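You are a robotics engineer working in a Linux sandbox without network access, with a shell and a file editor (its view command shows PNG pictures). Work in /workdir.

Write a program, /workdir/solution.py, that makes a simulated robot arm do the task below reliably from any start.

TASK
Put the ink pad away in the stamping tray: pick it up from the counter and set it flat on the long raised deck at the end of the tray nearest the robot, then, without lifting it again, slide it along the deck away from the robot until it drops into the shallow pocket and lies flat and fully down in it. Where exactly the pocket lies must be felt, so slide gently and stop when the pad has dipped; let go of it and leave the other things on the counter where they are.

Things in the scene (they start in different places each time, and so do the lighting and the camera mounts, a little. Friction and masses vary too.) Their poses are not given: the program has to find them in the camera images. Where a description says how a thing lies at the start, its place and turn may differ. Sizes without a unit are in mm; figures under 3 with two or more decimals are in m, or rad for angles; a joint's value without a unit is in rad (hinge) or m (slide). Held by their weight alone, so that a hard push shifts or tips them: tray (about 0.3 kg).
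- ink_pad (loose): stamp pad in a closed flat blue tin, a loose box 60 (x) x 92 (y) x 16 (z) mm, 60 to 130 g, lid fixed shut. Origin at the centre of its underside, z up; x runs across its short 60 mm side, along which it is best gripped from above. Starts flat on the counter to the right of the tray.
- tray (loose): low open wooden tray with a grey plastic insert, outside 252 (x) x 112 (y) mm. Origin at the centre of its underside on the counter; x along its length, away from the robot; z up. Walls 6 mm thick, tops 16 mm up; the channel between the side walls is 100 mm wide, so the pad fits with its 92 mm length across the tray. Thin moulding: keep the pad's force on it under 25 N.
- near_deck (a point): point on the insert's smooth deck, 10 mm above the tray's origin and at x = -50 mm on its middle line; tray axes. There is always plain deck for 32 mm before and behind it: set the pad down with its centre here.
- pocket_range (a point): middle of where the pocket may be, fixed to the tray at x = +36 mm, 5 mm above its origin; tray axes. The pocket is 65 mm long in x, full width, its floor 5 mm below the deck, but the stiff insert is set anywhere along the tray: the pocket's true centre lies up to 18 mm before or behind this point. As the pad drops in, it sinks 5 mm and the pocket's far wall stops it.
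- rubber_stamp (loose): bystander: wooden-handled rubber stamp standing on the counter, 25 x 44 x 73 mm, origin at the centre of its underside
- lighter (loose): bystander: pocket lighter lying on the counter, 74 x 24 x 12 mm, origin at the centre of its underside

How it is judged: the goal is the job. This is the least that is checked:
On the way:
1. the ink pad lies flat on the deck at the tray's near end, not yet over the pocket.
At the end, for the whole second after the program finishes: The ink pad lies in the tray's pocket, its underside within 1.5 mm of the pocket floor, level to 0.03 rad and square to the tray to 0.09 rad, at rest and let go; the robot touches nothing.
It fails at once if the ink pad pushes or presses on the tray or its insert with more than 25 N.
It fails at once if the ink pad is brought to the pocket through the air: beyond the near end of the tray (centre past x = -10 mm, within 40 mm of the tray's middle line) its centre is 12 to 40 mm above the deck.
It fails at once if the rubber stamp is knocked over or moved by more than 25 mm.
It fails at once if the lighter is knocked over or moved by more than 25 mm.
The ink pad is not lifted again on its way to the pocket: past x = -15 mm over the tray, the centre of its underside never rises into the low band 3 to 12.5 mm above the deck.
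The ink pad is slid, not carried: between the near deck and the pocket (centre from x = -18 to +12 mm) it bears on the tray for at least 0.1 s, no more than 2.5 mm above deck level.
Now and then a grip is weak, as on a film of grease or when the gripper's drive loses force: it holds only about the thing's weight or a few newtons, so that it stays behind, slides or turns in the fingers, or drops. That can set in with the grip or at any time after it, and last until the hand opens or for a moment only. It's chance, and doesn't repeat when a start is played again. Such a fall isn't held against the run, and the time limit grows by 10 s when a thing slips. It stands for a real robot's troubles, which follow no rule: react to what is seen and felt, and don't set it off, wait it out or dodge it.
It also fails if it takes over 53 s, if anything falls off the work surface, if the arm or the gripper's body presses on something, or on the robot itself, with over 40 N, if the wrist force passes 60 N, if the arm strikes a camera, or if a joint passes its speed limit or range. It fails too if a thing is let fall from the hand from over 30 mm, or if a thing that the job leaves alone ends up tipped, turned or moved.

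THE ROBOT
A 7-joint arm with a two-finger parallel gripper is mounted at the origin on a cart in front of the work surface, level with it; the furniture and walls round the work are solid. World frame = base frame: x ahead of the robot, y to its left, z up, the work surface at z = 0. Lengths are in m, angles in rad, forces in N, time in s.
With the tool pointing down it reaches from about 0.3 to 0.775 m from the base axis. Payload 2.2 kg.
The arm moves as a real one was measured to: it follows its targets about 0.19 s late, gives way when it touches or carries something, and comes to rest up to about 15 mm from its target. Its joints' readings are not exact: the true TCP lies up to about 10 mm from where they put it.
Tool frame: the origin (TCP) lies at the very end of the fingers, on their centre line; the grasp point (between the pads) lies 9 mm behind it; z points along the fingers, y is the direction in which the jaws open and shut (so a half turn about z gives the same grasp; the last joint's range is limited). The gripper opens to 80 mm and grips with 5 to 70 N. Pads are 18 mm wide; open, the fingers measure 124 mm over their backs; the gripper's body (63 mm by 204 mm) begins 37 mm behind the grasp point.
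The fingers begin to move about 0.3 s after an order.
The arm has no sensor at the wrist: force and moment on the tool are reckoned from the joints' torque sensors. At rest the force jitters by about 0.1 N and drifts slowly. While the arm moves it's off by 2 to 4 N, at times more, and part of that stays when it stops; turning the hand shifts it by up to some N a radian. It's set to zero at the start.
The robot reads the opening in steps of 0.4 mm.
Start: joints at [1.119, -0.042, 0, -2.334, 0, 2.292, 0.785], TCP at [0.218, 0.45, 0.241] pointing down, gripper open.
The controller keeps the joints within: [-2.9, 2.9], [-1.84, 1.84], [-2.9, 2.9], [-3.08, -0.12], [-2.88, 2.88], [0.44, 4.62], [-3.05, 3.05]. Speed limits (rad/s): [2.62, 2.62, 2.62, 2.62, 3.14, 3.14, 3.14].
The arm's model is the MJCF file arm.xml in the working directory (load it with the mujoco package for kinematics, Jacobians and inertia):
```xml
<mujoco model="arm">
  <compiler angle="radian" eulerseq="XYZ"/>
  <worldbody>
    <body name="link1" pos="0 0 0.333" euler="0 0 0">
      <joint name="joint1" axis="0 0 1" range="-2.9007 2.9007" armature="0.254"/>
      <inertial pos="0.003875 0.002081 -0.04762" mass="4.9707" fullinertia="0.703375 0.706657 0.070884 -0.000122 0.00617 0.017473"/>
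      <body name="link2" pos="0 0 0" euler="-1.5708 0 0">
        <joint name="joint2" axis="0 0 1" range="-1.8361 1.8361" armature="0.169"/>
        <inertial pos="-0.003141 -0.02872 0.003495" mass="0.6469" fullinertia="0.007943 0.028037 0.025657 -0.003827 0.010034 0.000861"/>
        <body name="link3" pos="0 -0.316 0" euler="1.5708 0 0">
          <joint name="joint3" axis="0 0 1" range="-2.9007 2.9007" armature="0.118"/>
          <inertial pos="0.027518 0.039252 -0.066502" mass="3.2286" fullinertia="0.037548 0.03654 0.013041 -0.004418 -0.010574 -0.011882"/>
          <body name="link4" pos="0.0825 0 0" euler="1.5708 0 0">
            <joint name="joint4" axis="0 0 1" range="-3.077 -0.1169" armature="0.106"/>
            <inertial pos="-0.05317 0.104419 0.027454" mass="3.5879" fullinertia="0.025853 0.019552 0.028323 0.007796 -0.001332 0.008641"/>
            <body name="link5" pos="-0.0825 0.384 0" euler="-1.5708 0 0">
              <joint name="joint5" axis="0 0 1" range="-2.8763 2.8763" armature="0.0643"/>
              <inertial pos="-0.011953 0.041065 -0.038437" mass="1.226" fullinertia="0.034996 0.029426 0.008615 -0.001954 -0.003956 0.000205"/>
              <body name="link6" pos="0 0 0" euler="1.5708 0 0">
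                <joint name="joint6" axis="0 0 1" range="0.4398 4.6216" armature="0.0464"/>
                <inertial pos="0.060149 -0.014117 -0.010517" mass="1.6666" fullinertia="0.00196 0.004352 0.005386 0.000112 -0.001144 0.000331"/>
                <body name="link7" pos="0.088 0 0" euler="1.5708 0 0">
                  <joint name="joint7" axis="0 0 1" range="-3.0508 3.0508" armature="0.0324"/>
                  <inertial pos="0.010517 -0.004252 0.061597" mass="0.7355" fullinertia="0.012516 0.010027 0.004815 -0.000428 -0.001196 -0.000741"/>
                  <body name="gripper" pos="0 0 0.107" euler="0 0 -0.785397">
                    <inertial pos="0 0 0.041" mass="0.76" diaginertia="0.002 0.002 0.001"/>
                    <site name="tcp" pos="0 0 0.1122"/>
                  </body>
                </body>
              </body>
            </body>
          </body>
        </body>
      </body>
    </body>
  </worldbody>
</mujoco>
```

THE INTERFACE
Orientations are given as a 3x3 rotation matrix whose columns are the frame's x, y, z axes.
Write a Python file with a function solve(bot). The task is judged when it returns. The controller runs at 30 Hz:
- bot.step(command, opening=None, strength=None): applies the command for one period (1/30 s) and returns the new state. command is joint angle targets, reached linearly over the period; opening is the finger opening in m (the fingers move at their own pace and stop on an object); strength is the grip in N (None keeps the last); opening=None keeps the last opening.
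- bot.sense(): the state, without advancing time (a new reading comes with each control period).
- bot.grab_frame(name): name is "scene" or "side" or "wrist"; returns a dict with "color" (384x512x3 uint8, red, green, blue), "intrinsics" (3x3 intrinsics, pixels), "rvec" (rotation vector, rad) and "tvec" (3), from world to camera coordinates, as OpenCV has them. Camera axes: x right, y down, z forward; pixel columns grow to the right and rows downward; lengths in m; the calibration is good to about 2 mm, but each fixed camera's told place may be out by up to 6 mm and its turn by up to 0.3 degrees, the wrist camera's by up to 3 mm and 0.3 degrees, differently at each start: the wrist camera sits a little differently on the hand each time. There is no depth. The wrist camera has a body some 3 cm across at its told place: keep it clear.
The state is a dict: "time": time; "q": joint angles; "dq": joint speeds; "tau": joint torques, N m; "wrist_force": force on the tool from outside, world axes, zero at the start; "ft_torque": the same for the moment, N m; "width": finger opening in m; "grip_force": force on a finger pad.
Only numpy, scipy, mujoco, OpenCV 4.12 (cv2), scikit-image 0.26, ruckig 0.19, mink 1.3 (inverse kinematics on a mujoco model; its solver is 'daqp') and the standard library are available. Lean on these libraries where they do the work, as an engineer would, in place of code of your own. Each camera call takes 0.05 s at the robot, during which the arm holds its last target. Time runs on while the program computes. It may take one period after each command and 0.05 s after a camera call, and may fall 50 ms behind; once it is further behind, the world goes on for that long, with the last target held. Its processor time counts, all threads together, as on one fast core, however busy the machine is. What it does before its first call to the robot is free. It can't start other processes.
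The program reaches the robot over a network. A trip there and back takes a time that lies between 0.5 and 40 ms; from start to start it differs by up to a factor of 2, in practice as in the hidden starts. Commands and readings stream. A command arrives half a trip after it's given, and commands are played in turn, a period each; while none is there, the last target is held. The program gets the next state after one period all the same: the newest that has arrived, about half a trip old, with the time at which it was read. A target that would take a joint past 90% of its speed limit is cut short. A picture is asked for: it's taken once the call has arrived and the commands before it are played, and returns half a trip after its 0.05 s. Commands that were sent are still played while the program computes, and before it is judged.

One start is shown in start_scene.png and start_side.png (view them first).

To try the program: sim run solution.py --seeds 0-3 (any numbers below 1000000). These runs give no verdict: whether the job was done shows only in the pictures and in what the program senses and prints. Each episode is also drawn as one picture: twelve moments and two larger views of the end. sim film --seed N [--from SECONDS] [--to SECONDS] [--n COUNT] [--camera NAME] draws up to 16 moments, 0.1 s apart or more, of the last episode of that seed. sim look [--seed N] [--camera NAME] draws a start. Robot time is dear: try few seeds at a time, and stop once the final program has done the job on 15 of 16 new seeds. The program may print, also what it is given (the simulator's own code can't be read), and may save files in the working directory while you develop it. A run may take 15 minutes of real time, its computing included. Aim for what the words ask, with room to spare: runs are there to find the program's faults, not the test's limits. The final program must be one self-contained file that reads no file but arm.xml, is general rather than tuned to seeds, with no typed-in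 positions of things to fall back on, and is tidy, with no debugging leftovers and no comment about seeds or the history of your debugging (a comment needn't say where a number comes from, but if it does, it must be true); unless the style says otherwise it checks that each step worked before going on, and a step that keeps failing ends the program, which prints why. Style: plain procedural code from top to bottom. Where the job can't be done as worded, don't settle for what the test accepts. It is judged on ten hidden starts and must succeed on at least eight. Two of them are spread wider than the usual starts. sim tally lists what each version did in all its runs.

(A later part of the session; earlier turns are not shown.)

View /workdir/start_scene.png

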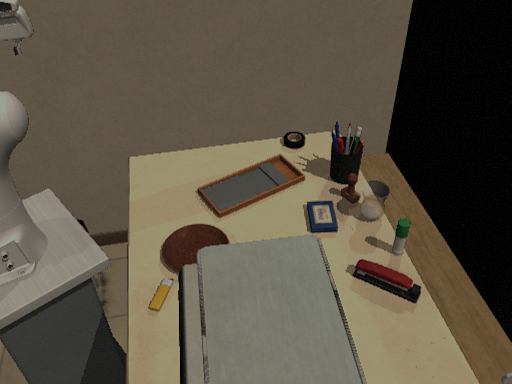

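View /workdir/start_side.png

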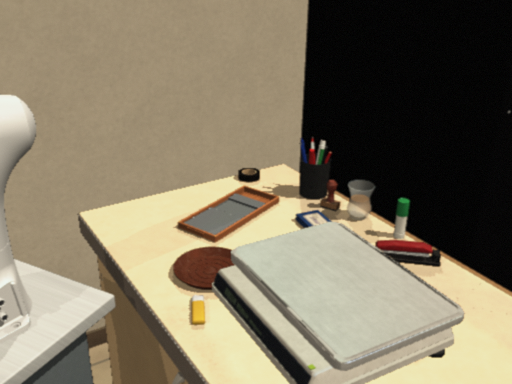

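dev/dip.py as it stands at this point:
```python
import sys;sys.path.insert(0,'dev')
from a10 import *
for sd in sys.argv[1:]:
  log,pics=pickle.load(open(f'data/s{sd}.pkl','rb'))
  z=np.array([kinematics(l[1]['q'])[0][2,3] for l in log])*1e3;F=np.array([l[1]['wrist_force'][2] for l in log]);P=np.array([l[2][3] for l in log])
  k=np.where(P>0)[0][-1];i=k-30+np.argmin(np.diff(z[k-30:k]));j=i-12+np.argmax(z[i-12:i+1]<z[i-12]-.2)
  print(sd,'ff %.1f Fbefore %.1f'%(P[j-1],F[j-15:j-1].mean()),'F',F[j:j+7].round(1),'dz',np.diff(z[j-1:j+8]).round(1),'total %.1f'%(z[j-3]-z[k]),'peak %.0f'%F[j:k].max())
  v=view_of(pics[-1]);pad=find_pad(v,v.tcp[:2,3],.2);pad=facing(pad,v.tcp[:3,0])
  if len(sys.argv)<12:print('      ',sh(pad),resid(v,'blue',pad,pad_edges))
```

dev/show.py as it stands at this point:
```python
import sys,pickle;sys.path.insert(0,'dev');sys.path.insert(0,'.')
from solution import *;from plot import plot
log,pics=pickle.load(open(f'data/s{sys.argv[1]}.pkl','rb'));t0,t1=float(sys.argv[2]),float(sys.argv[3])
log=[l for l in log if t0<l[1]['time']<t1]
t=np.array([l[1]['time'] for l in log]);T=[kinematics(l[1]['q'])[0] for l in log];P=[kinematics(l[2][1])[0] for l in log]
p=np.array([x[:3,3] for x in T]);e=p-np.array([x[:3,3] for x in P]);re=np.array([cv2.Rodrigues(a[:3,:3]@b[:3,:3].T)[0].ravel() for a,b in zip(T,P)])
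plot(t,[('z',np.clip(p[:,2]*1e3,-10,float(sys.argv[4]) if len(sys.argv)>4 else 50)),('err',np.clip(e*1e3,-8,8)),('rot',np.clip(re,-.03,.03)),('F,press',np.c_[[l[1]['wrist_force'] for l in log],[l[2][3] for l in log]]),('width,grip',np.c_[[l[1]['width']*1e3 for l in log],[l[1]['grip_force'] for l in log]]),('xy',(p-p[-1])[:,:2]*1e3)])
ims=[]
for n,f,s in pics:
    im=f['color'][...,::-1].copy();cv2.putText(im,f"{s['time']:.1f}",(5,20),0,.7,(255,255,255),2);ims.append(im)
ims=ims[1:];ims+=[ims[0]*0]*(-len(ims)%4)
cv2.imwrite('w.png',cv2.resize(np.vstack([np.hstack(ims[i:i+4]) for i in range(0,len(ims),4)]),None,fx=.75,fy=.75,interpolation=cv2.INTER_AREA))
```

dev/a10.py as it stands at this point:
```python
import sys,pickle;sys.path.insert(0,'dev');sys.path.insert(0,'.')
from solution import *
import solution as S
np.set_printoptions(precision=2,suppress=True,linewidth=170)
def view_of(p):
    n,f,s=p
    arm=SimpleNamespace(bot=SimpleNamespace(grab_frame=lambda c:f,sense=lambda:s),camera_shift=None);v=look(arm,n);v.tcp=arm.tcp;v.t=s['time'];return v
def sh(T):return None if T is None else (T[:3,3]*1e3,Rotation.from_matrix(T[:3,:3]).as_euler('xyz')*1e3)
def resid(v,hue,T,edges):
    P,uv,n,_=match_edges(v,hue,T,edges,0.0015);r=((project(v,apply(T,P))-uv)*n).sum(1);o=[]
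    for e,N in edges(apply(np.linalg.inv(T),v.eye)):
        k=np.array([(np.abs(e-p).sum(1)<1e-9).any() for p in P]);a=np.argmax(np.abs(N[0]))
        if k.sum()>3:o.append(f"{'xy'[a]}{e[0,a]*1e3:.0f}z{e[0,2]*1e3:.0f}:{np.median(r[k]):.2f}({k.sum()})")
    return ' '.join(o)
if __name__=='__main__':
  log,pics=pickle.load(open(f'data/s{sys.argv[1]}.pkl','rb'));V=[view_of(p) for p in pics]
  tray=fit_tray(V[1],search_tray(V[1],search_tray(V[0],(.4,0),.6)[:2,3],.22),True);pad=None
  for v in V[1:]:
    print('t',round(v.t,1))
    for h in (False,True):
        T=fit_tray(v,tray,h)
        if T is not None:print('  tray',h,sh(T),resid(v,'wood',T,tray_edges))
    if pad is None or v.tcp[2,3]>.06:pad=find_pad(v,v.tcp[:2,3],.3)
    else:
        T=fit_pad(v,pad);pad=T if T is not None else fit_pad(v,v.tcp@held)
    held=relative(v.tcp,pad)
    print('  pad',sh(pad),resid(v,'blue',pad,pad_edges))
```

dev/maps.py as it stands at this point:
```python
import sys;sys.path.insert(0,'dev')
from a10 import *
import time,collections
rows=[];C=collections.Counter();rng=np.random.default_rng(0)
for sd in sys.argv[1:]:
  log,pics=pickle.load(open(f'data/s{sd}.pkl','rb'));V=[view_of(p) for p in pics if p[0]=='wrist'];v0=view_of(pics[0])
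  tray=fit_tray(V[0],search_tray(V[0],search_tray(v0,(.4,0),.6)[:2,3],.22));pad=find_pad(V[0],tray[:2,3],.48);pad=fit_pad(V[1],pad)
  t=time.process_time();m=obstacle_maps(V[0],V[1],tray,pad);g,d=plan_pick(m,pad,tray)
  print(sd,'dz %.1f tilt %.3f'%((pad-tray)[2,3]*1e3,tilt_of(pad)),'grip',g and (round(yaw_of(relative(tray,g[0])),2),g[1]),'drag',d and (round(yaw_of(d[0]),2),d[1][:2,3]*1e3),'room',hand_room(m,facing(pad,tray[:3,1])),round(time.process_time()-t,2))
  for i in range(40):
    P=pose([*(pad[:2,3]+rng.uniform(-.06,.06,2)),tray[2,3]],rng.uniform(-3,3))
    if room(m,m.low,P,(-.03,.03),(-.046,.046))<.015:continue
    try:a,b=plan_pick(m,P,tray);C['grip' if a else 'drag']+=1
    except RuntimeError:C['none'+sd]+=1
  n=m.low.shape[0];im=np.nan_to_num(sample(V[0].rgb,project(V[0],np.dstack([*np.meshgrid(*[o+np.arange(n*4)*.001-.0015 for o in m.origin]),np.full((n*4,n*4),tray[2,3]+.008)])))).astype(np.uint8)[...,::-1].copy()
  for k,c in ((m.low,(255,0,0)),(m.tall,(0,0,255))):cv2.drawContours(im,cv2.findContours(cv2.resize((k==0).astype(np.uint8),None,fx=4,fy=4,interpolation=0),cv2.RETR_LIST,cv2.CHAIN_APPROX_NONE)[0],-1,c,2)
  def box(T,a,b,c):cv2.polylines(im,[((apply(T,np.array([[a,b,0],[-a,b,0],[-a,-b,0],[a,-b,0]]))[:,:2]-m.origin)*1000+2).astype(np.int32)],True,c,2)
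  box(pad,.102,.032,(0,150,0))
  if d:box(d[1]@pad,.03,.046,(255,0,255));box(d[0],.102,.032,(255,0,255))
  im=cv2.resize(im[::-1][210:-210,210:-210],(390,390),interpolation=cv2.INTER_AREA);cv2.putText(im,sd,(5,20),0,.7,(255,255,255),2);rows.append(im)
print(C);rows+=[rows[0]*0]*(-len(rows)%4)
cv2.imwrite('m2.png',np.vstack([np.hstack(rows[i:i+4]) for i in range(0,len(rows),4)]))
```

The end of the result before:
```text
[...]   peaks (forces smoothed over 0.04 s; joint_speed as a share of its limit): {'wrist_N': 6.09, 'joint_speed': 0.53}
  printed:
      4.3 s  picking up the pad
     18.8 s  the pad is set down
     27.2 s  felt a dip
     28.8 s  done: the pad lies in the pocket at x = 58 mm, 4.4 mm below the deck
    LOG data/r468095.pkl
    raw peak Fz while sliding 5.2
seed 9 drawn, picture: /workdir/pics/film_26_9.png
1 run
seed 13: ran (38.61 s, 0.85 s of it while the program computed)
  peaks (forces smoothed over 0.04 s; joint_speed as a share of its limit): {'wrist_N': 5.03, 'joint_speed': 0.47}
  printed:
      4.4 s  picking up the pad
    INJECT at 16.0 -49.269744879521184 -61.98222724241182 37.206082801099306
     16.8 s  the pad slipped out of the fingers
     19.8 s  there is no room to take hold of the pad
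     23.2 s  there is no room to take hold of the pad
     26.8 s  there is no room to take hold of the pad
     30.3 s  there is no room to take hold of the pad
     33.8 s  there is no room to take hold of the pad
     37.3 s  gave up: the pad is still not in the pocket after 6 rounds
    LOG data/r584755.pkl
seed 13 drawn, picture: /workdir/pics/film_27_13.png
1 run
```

```bash
cd /workdir; python dev/dip.py 9 38 70 2>&1 | grep ff; python dev/maps.py 13 9 38 70; python dev/show.py 13 0 30; cat > dev/a22.py <<'E'
import sys;sys.path.insert(0,'dev')
from a10 import *
log,pics=pickle.load(open('data/s13.pkl','rb'));V=[view_of(p) for p in pics]
tray=fit_tray(V[1],search_tray(V[1],search_tray(V[0],(.4,0),.6)[:2,3],.22));pad=fit_pad(V[2],find_pad(V[1],tray[:2,3],.48));m=obstacle_maps(V[1],V[2],tray,pad)
p=find_pad(V[-1],V[-1].tcp[:2,3],.2);print(sh(relative(tray,p)),hand_room(m,p),room(m,m.low,p,(-0.052, 0.052), (-0.01, 0.01)))
E
python dev/a22.py
```

View /workdir/w.png

View /workdir/m2.png

View /workdir/pics/film_26_9.png

```text
9 ff 3.1 Fbefore 2.3 F [-2.  -2.  -2.2 -1.5 -1.2 -0.7 -1. ] dz [-0.1 -0.4 -0.7 -0.8 -0.9 -0.9 -0.9 -0.2] total 4.9 peak 3
13 dz 1.5 tilt 0.000 grip (np.float64(0.78), 0.0) drag None room 0.032526407 0.07
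9 dz 1.3 tilt 0.000 grip (np.float64(-0.3), 0.016) drag None room 0.0 0.07
38 dz 0.7 tilt 0.000 grip None drag (np.float64(1.09), array([-17.22,  41.57])) room 0.0 0.15
(array([-52.69, -48.94,  15.59]), array([ 7.55, -8.45, -8.91])) 0.0 0.0
Traceback (most recent call last):
  File "/workdir/dev/maps.py", line 13, in <module>
    try:a,b=plan_pick(m,P,tray);C['grip' if a else 'drag']+=1
            ~~~~~~~~~^^^^^^^^^^
  File "/workdir/solution.py", line 585, in plan_pick
    raise StepFailed("there is no room to take hold of the pad")
solution.StepFailed: there is no room to take hold of the pad
```

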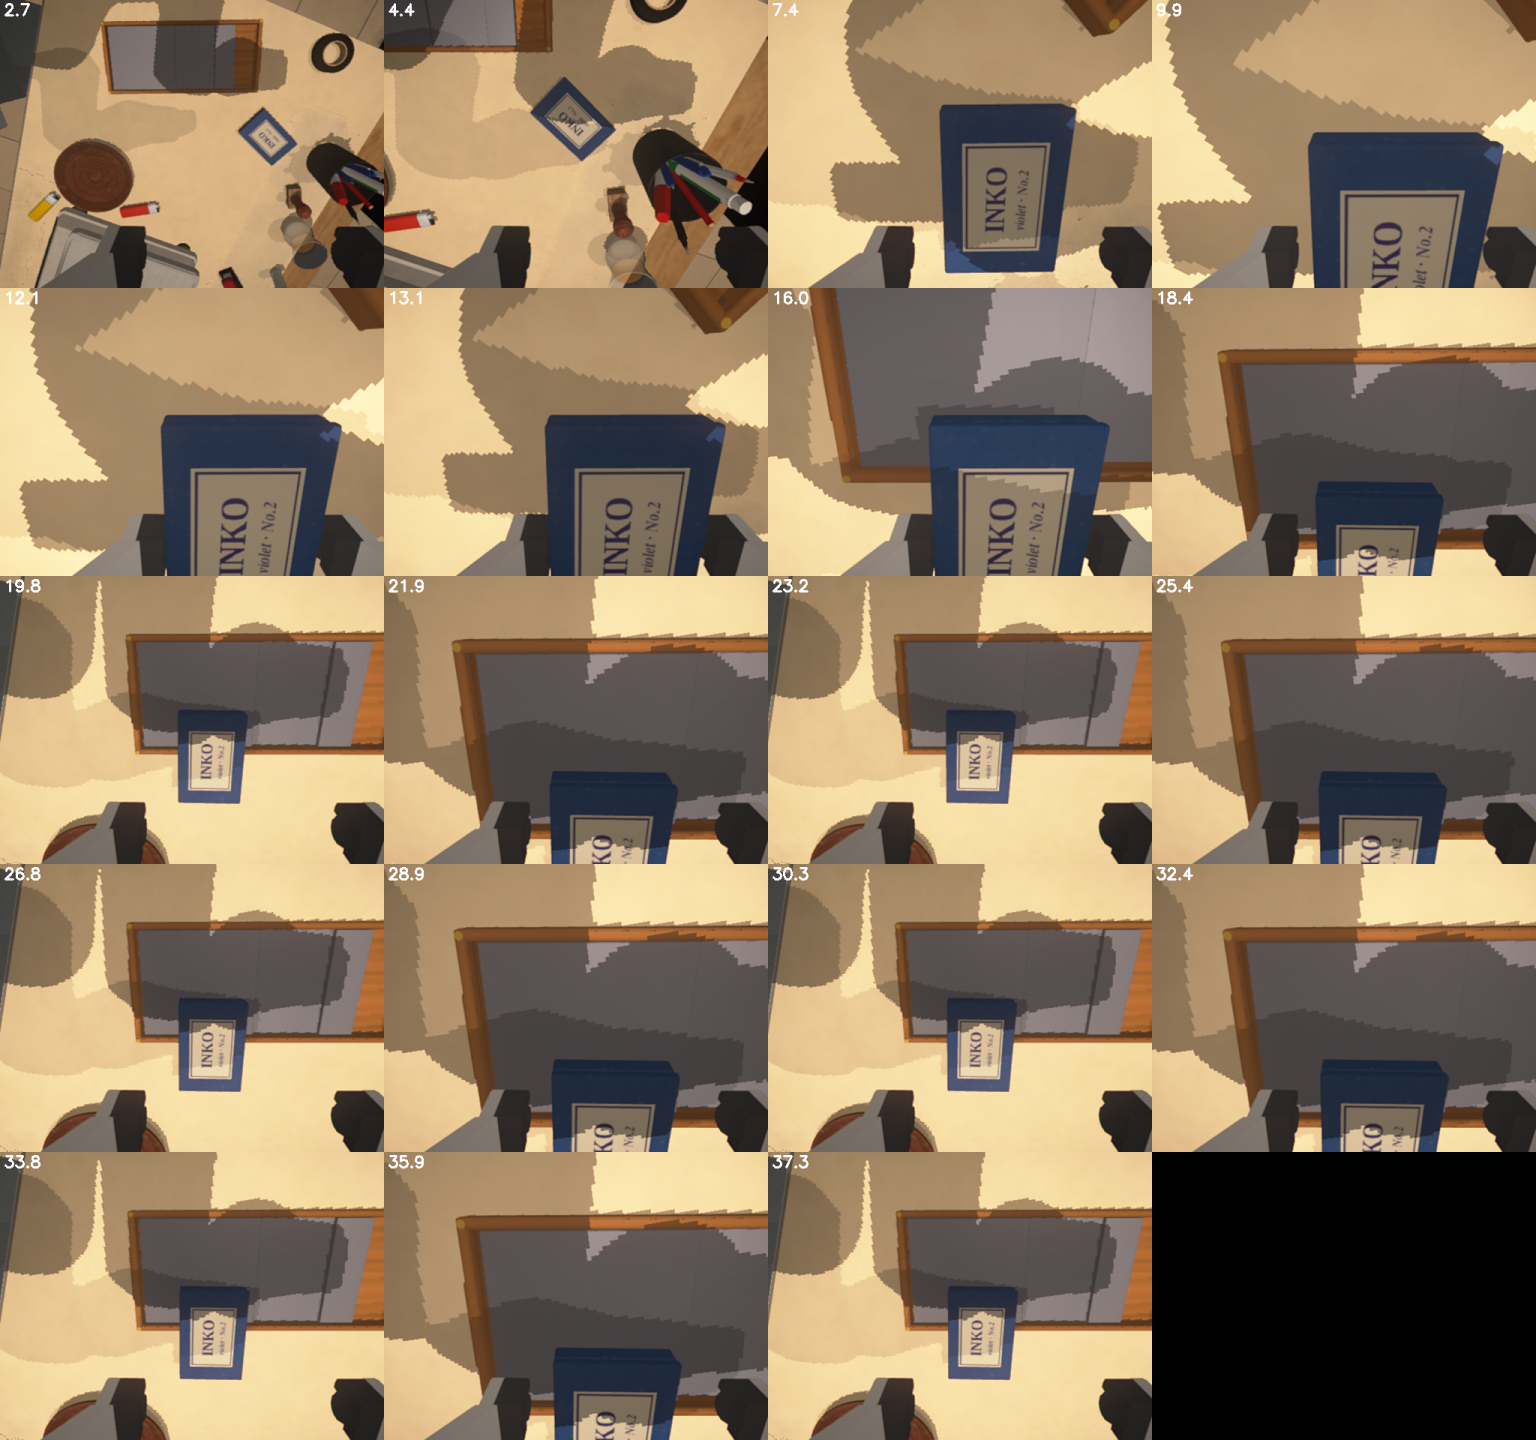

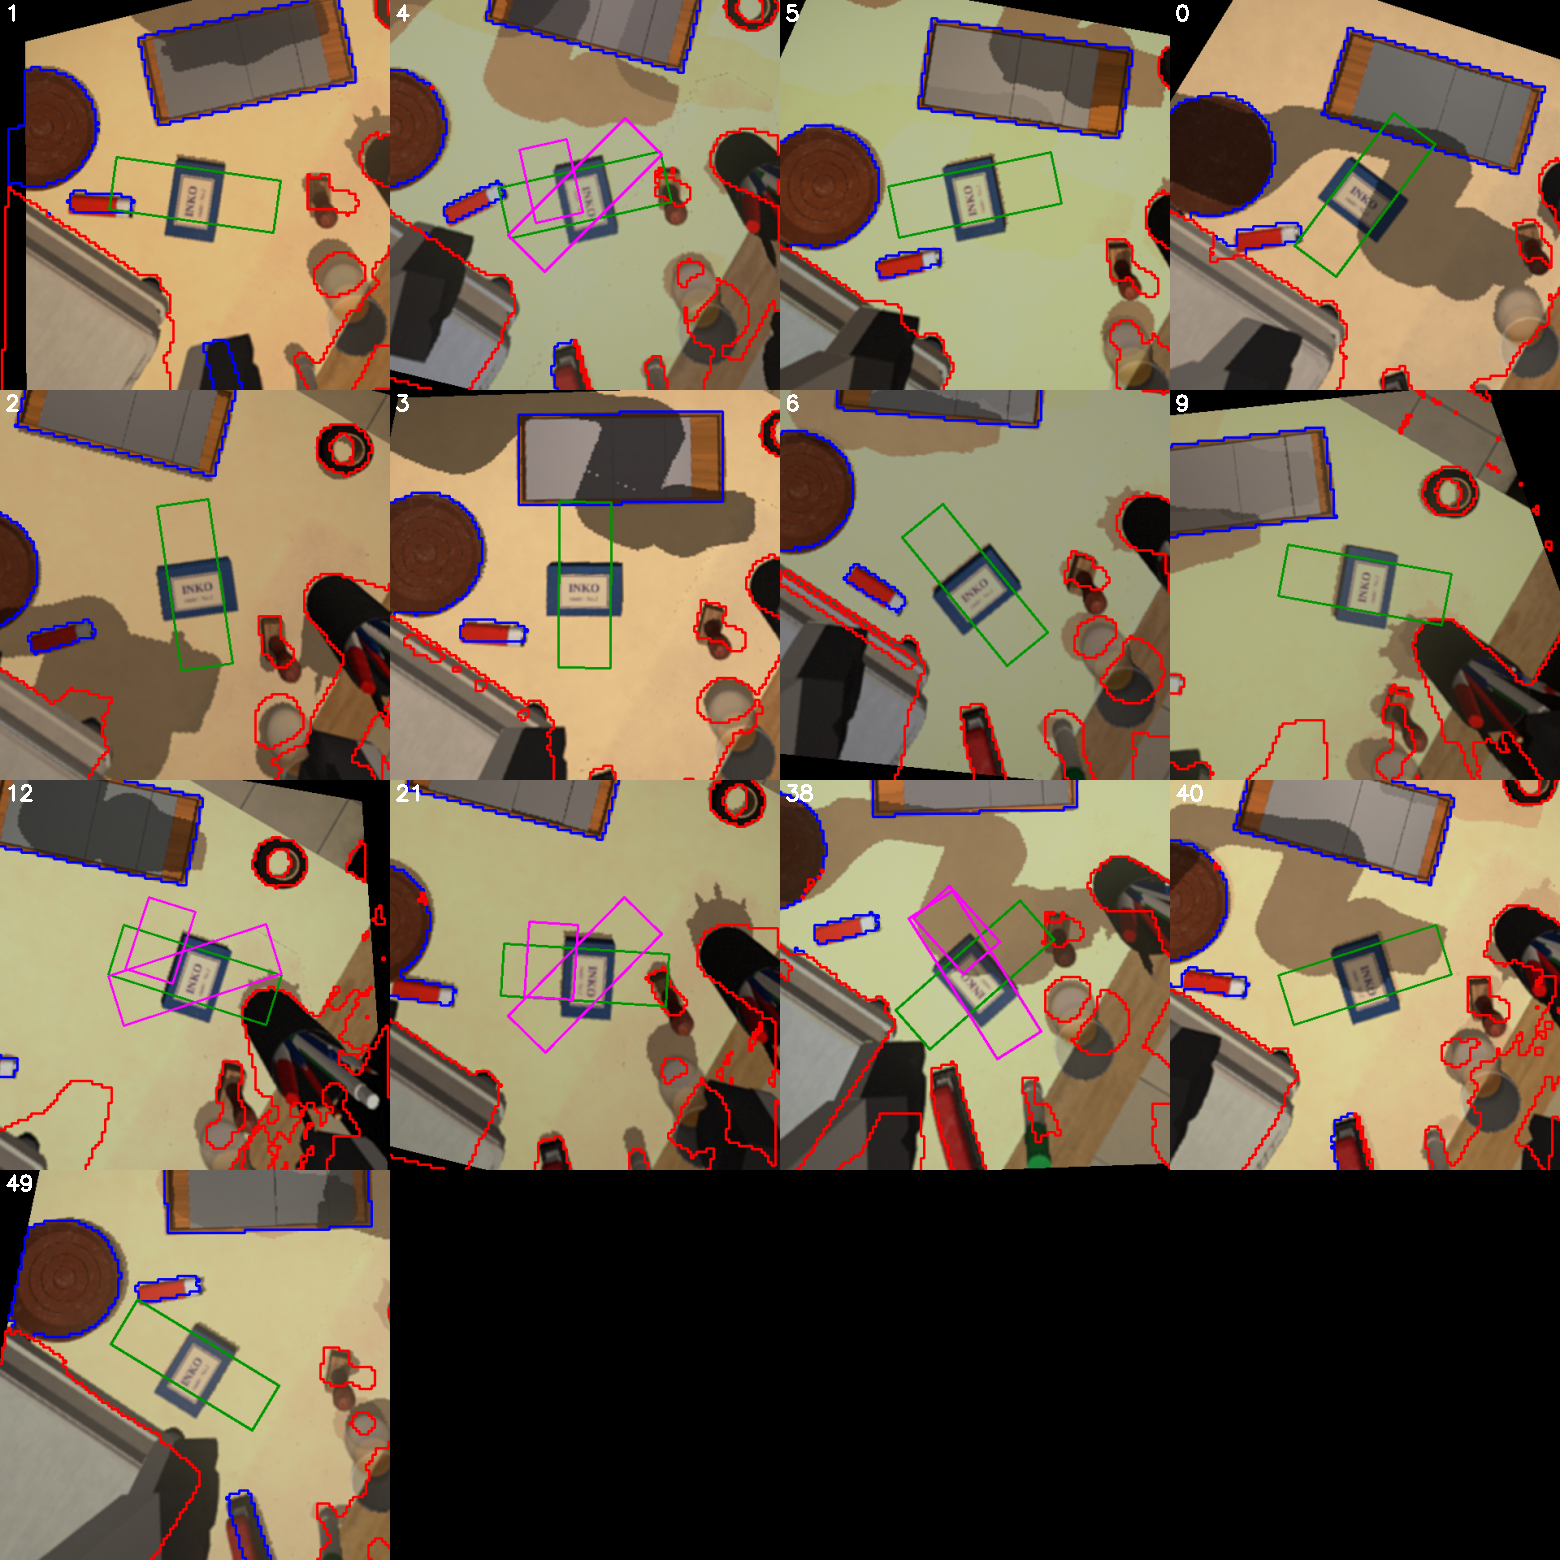

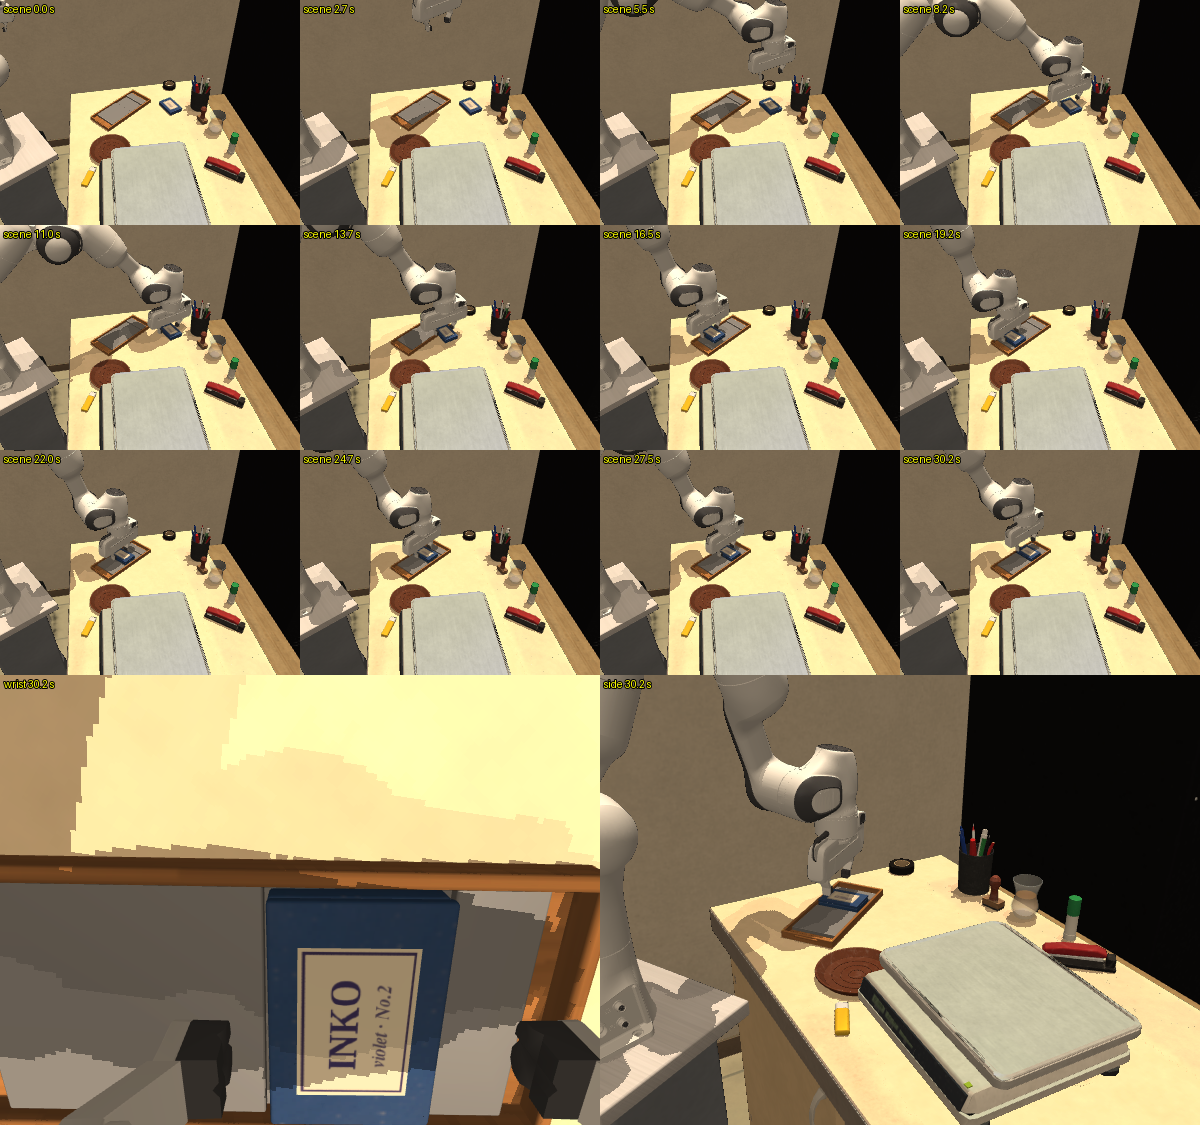

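```bash
cd /workdir; sed -i 's/except RuntimeError/except StepFailed/' dev/maps.py; sed -i 's/\[210:-210,210:-210\]/[100:-100,100:-100]/' dev/maps.py; python dev/maps.py 13 9 38 70 7 8 10 11; cat > dev/a23.py <<'E'
import sys;sys.path.insert(0,'dev')
from a10 import *
for sd in sys.argv[1:]:
  print(sd);log,pics=pickle.load(open(f'data/s{sd}.pkl','rb'));V=[view_of(p) for p in pics]
  tray=fit_tray(V[1],search_tray(V[1],search_tray(V[0],(.4,0),.6)[:2,3],.22));print('  survey',sh(tray))
  for v in V[-5:]:
    pad=find_pad(v,v.tcp[:2,3],.2) if v is V[-1] else [x for x in [fit_pad(v,v.tcp@np.linalg.inv(pose([0,y,.0075])@HAND_ON_PAD)) for y in (0,.012,-.012)] if x is not None][0]
    T=fit_tray(v,tray,pad);tray=tray if T is None else T;print('  ',round(v.t,1),sh(T),'pad in tray',sh(relative(tray,facing(pad,tray[:3,1]))),'hand yaw',round((yaw_of(v.tcp)-np.pi/2)*1e3))
E
python dev/a23.py 9 38 70; python dev/show.py 9 17 29 30
```

View /workdir/m2.png

View /workdir/m.png

```text
13 dz 1.5 tilt 0.000 grip (np.float64(0.78), 0.0) drag None room 0.032526407 0.08
9 dz 1.3 tilt 0.000 grip (np.float64(-0.3), 0.016) drag None room 0.0 0.08
38 dz 0.7 tilt 0.000 grip None drag (np.float64(1.09), array([-17.22,  41.57])) room 0.0 0.16
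70 dz -1.9 tilt 0.000 grip (np.float64(-1.8), 0.0) drag None room -1.0 0.07
7 dz 1.0 tilt 0.000 grip (np.float64(0.59), 0.016) drag None room 0.0066143423 0.08
8 dz 1.2 tilt 0.000 grip (np.float64(-0.65), -0.008) drag None room 0.007750001 0.08
10 dz 0.1 tilt 0.000 grip (np.float64(-1.23), 0.0) drag None room 0.029238377 0.07
11 dz 0.6 tilt 0.000 grip None drag (np.float64(-0.81), array([-11.48,  27.72])) room 0.0 0.08
Counter({'grip': 120, 'drag': 72, 'none38': 3, 'none8': 1})
9
  survey (array([ 475.1 , -129.02,    4.49]), array([ -0.  ,  -0.  , 122.55]))
   15.5 (array([ 475.89, -121.9 ,    4.49]), array([ -0.  ,   0.  , 129.91])) pad in tray (array([-51.78, -61.58,  31.04]), array([  0.28, -12.57,  -7.48])) hand yaw 125
   16.8 (array([ 476.32, -121.71,    4.49]), array([ -0.  ,   0.  , 166.25])) pad in tray (array([-50.35,   1.78,  30.46]), array([ -3.94,  -9.76, -36.88])) hand yaw 133
   19.3 (array([ 476.89, -120.88,    4.49]), array([ -0.  ,   0.  , 177.38])) pad in tray (array([-49.9 ,   0.17,   8.8 ]), array([  2.57, -11.54, -10.89])) hand yaw 169
   22.4 (array([ 477.1 , -122.44,    4.49]), array([ -0.  ,   0.  , 131.27])) pad in tray (array([7.05, 1.87, 9.18]), array([ 3.59, -7.71, 46.99])) hand yaw 180
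   28.8 (array([ 477.55, -123.44,    4.49]), array([ -0.  ,  -0.  , 131.24])) pad in tray (array([43.31,  2.12,  4.81]), array([  1.58, -11.45,  11.34])) hand yaw 148
38
  survey (array([ 553.3 , -190.74,    5.37]), array([-0.  , -0.  , 38.46]))
   25.0 (array([ 553.9 , -182.43,    5.37]), array([-0.  , -0.  , 52.12])) pad in tray (array([ -52.27, -114.48,   30.6 ]), array([ -7.25,  11.61, -12.09])) hand yaw 39
   26.6 (array([ 554.93, -182.08,    5.37]), array([-0.  , -0.  , 51.75])) pad in tray (array([-50.92,  -0.26,  30.2 ]), array([-0.15,  0.03,  6.11])) hand yaw 52
   29.2 (array([ 555.3 , -181.75,    5.37]), array([-0.  , -0.  , 51.78])) pad in tray (array([-49.32,  -0.86,   9.3 ]), array([-7.6 , 10.16, -5.58])) hand yaw 46
   32.3 (array([ 555.34, -182.55,    5.37]), array([-0.  , -0.  , 50.17])) pad in tray (array([7.15, 0.71, 9.53]), array([-10.41,  14.75,   1.62])) hand yaw 52
   39.5 (array([ 555.81, -183.84,    5.37]), array([-0. , -0. , 48.1])) pad in tray (array([50.57,  2.31,  5.62]), array([ 10.99, -18.52,   9.89])) hand yaw 51
70
  survey (array([ 527.13, -266.1 ,    7.04]), array([  0.  ,   0.  , 219.35]))
   16.4 None pad in tray (array([-50.  , -79.71,  30.22]), array([  3.61, -15.64,  -2.41])) hand yaw 221
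   17.7 (array([ 529.05, -257.89,    7.04]), array([ -0.  ,   0.  , 233.83])) pad in tray (array([-53.96,  -7.13,  30.33]), array([  3.75, -17.54, -14.19])) hand yaw 224
   20.6 (array([ 529.8 , -257.49,    7.04]), array([ -0.  ,   0.  , 231.96])) pad in tray (array([-50.02,  -0.77,   7.9 ]), array([ -7.45, -15.1 ,   1.65])) hand yaw 238
   23.6 (array([ 529.9 , -257.92,    7.04]), array([ -0.  ,   0.  , 232.19])) pad in tray (array([7.21, 0.41, 8.3 ]), array([ -6.19, -14.39,   0.63])) hand yaw 237
   29.9 (array([ 528.03, -259.2 ,    7.04]), array([ -0. ,   0. , 232.5])) pad in tray (array([44.57,  0.93,  3.22]), array([  1.1 , -11.05,   1.37])) hand yaw 236
```

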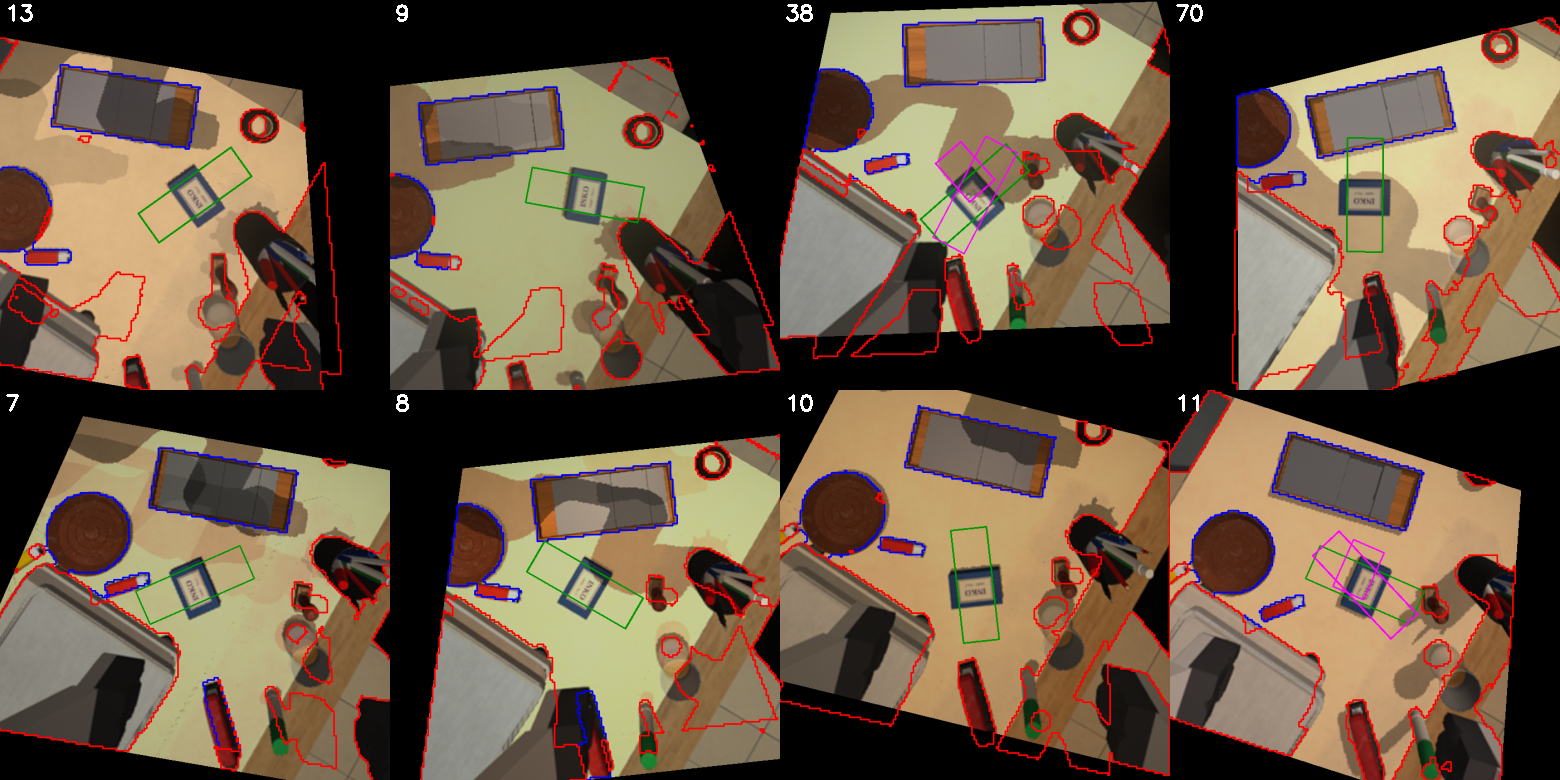

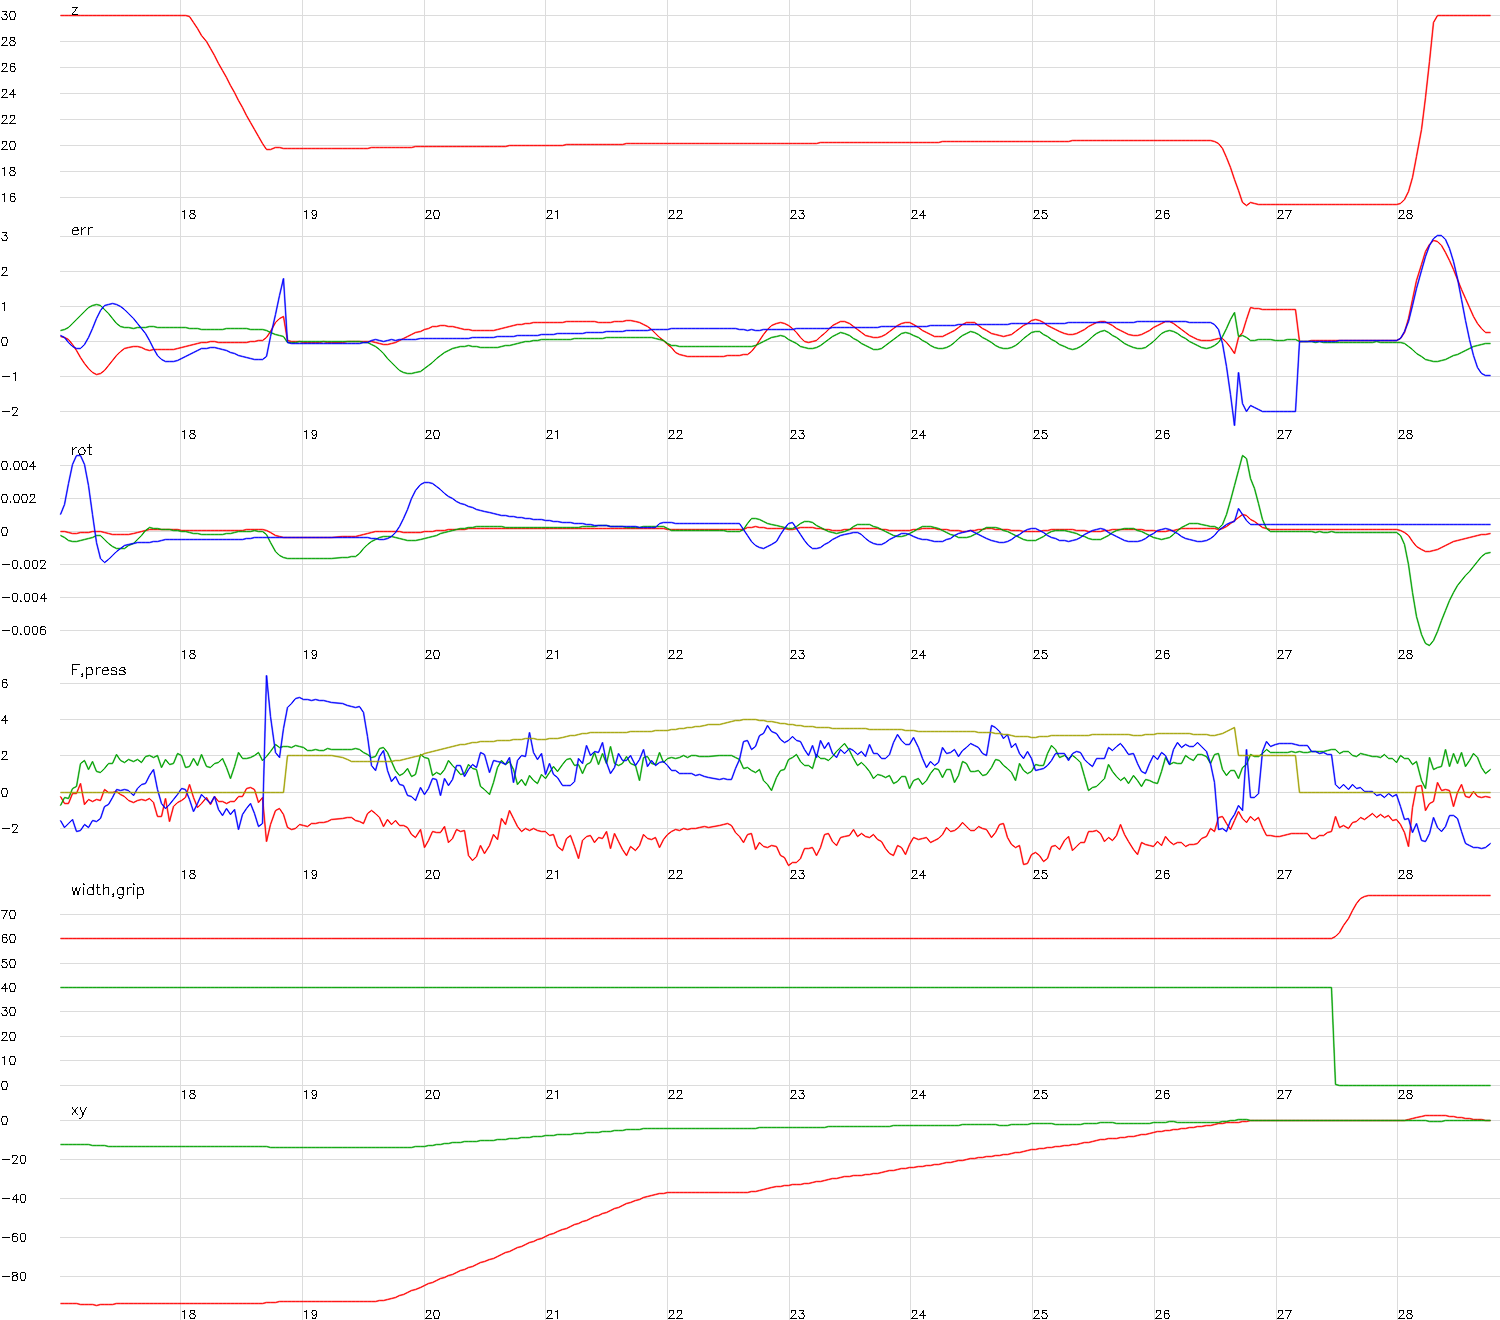

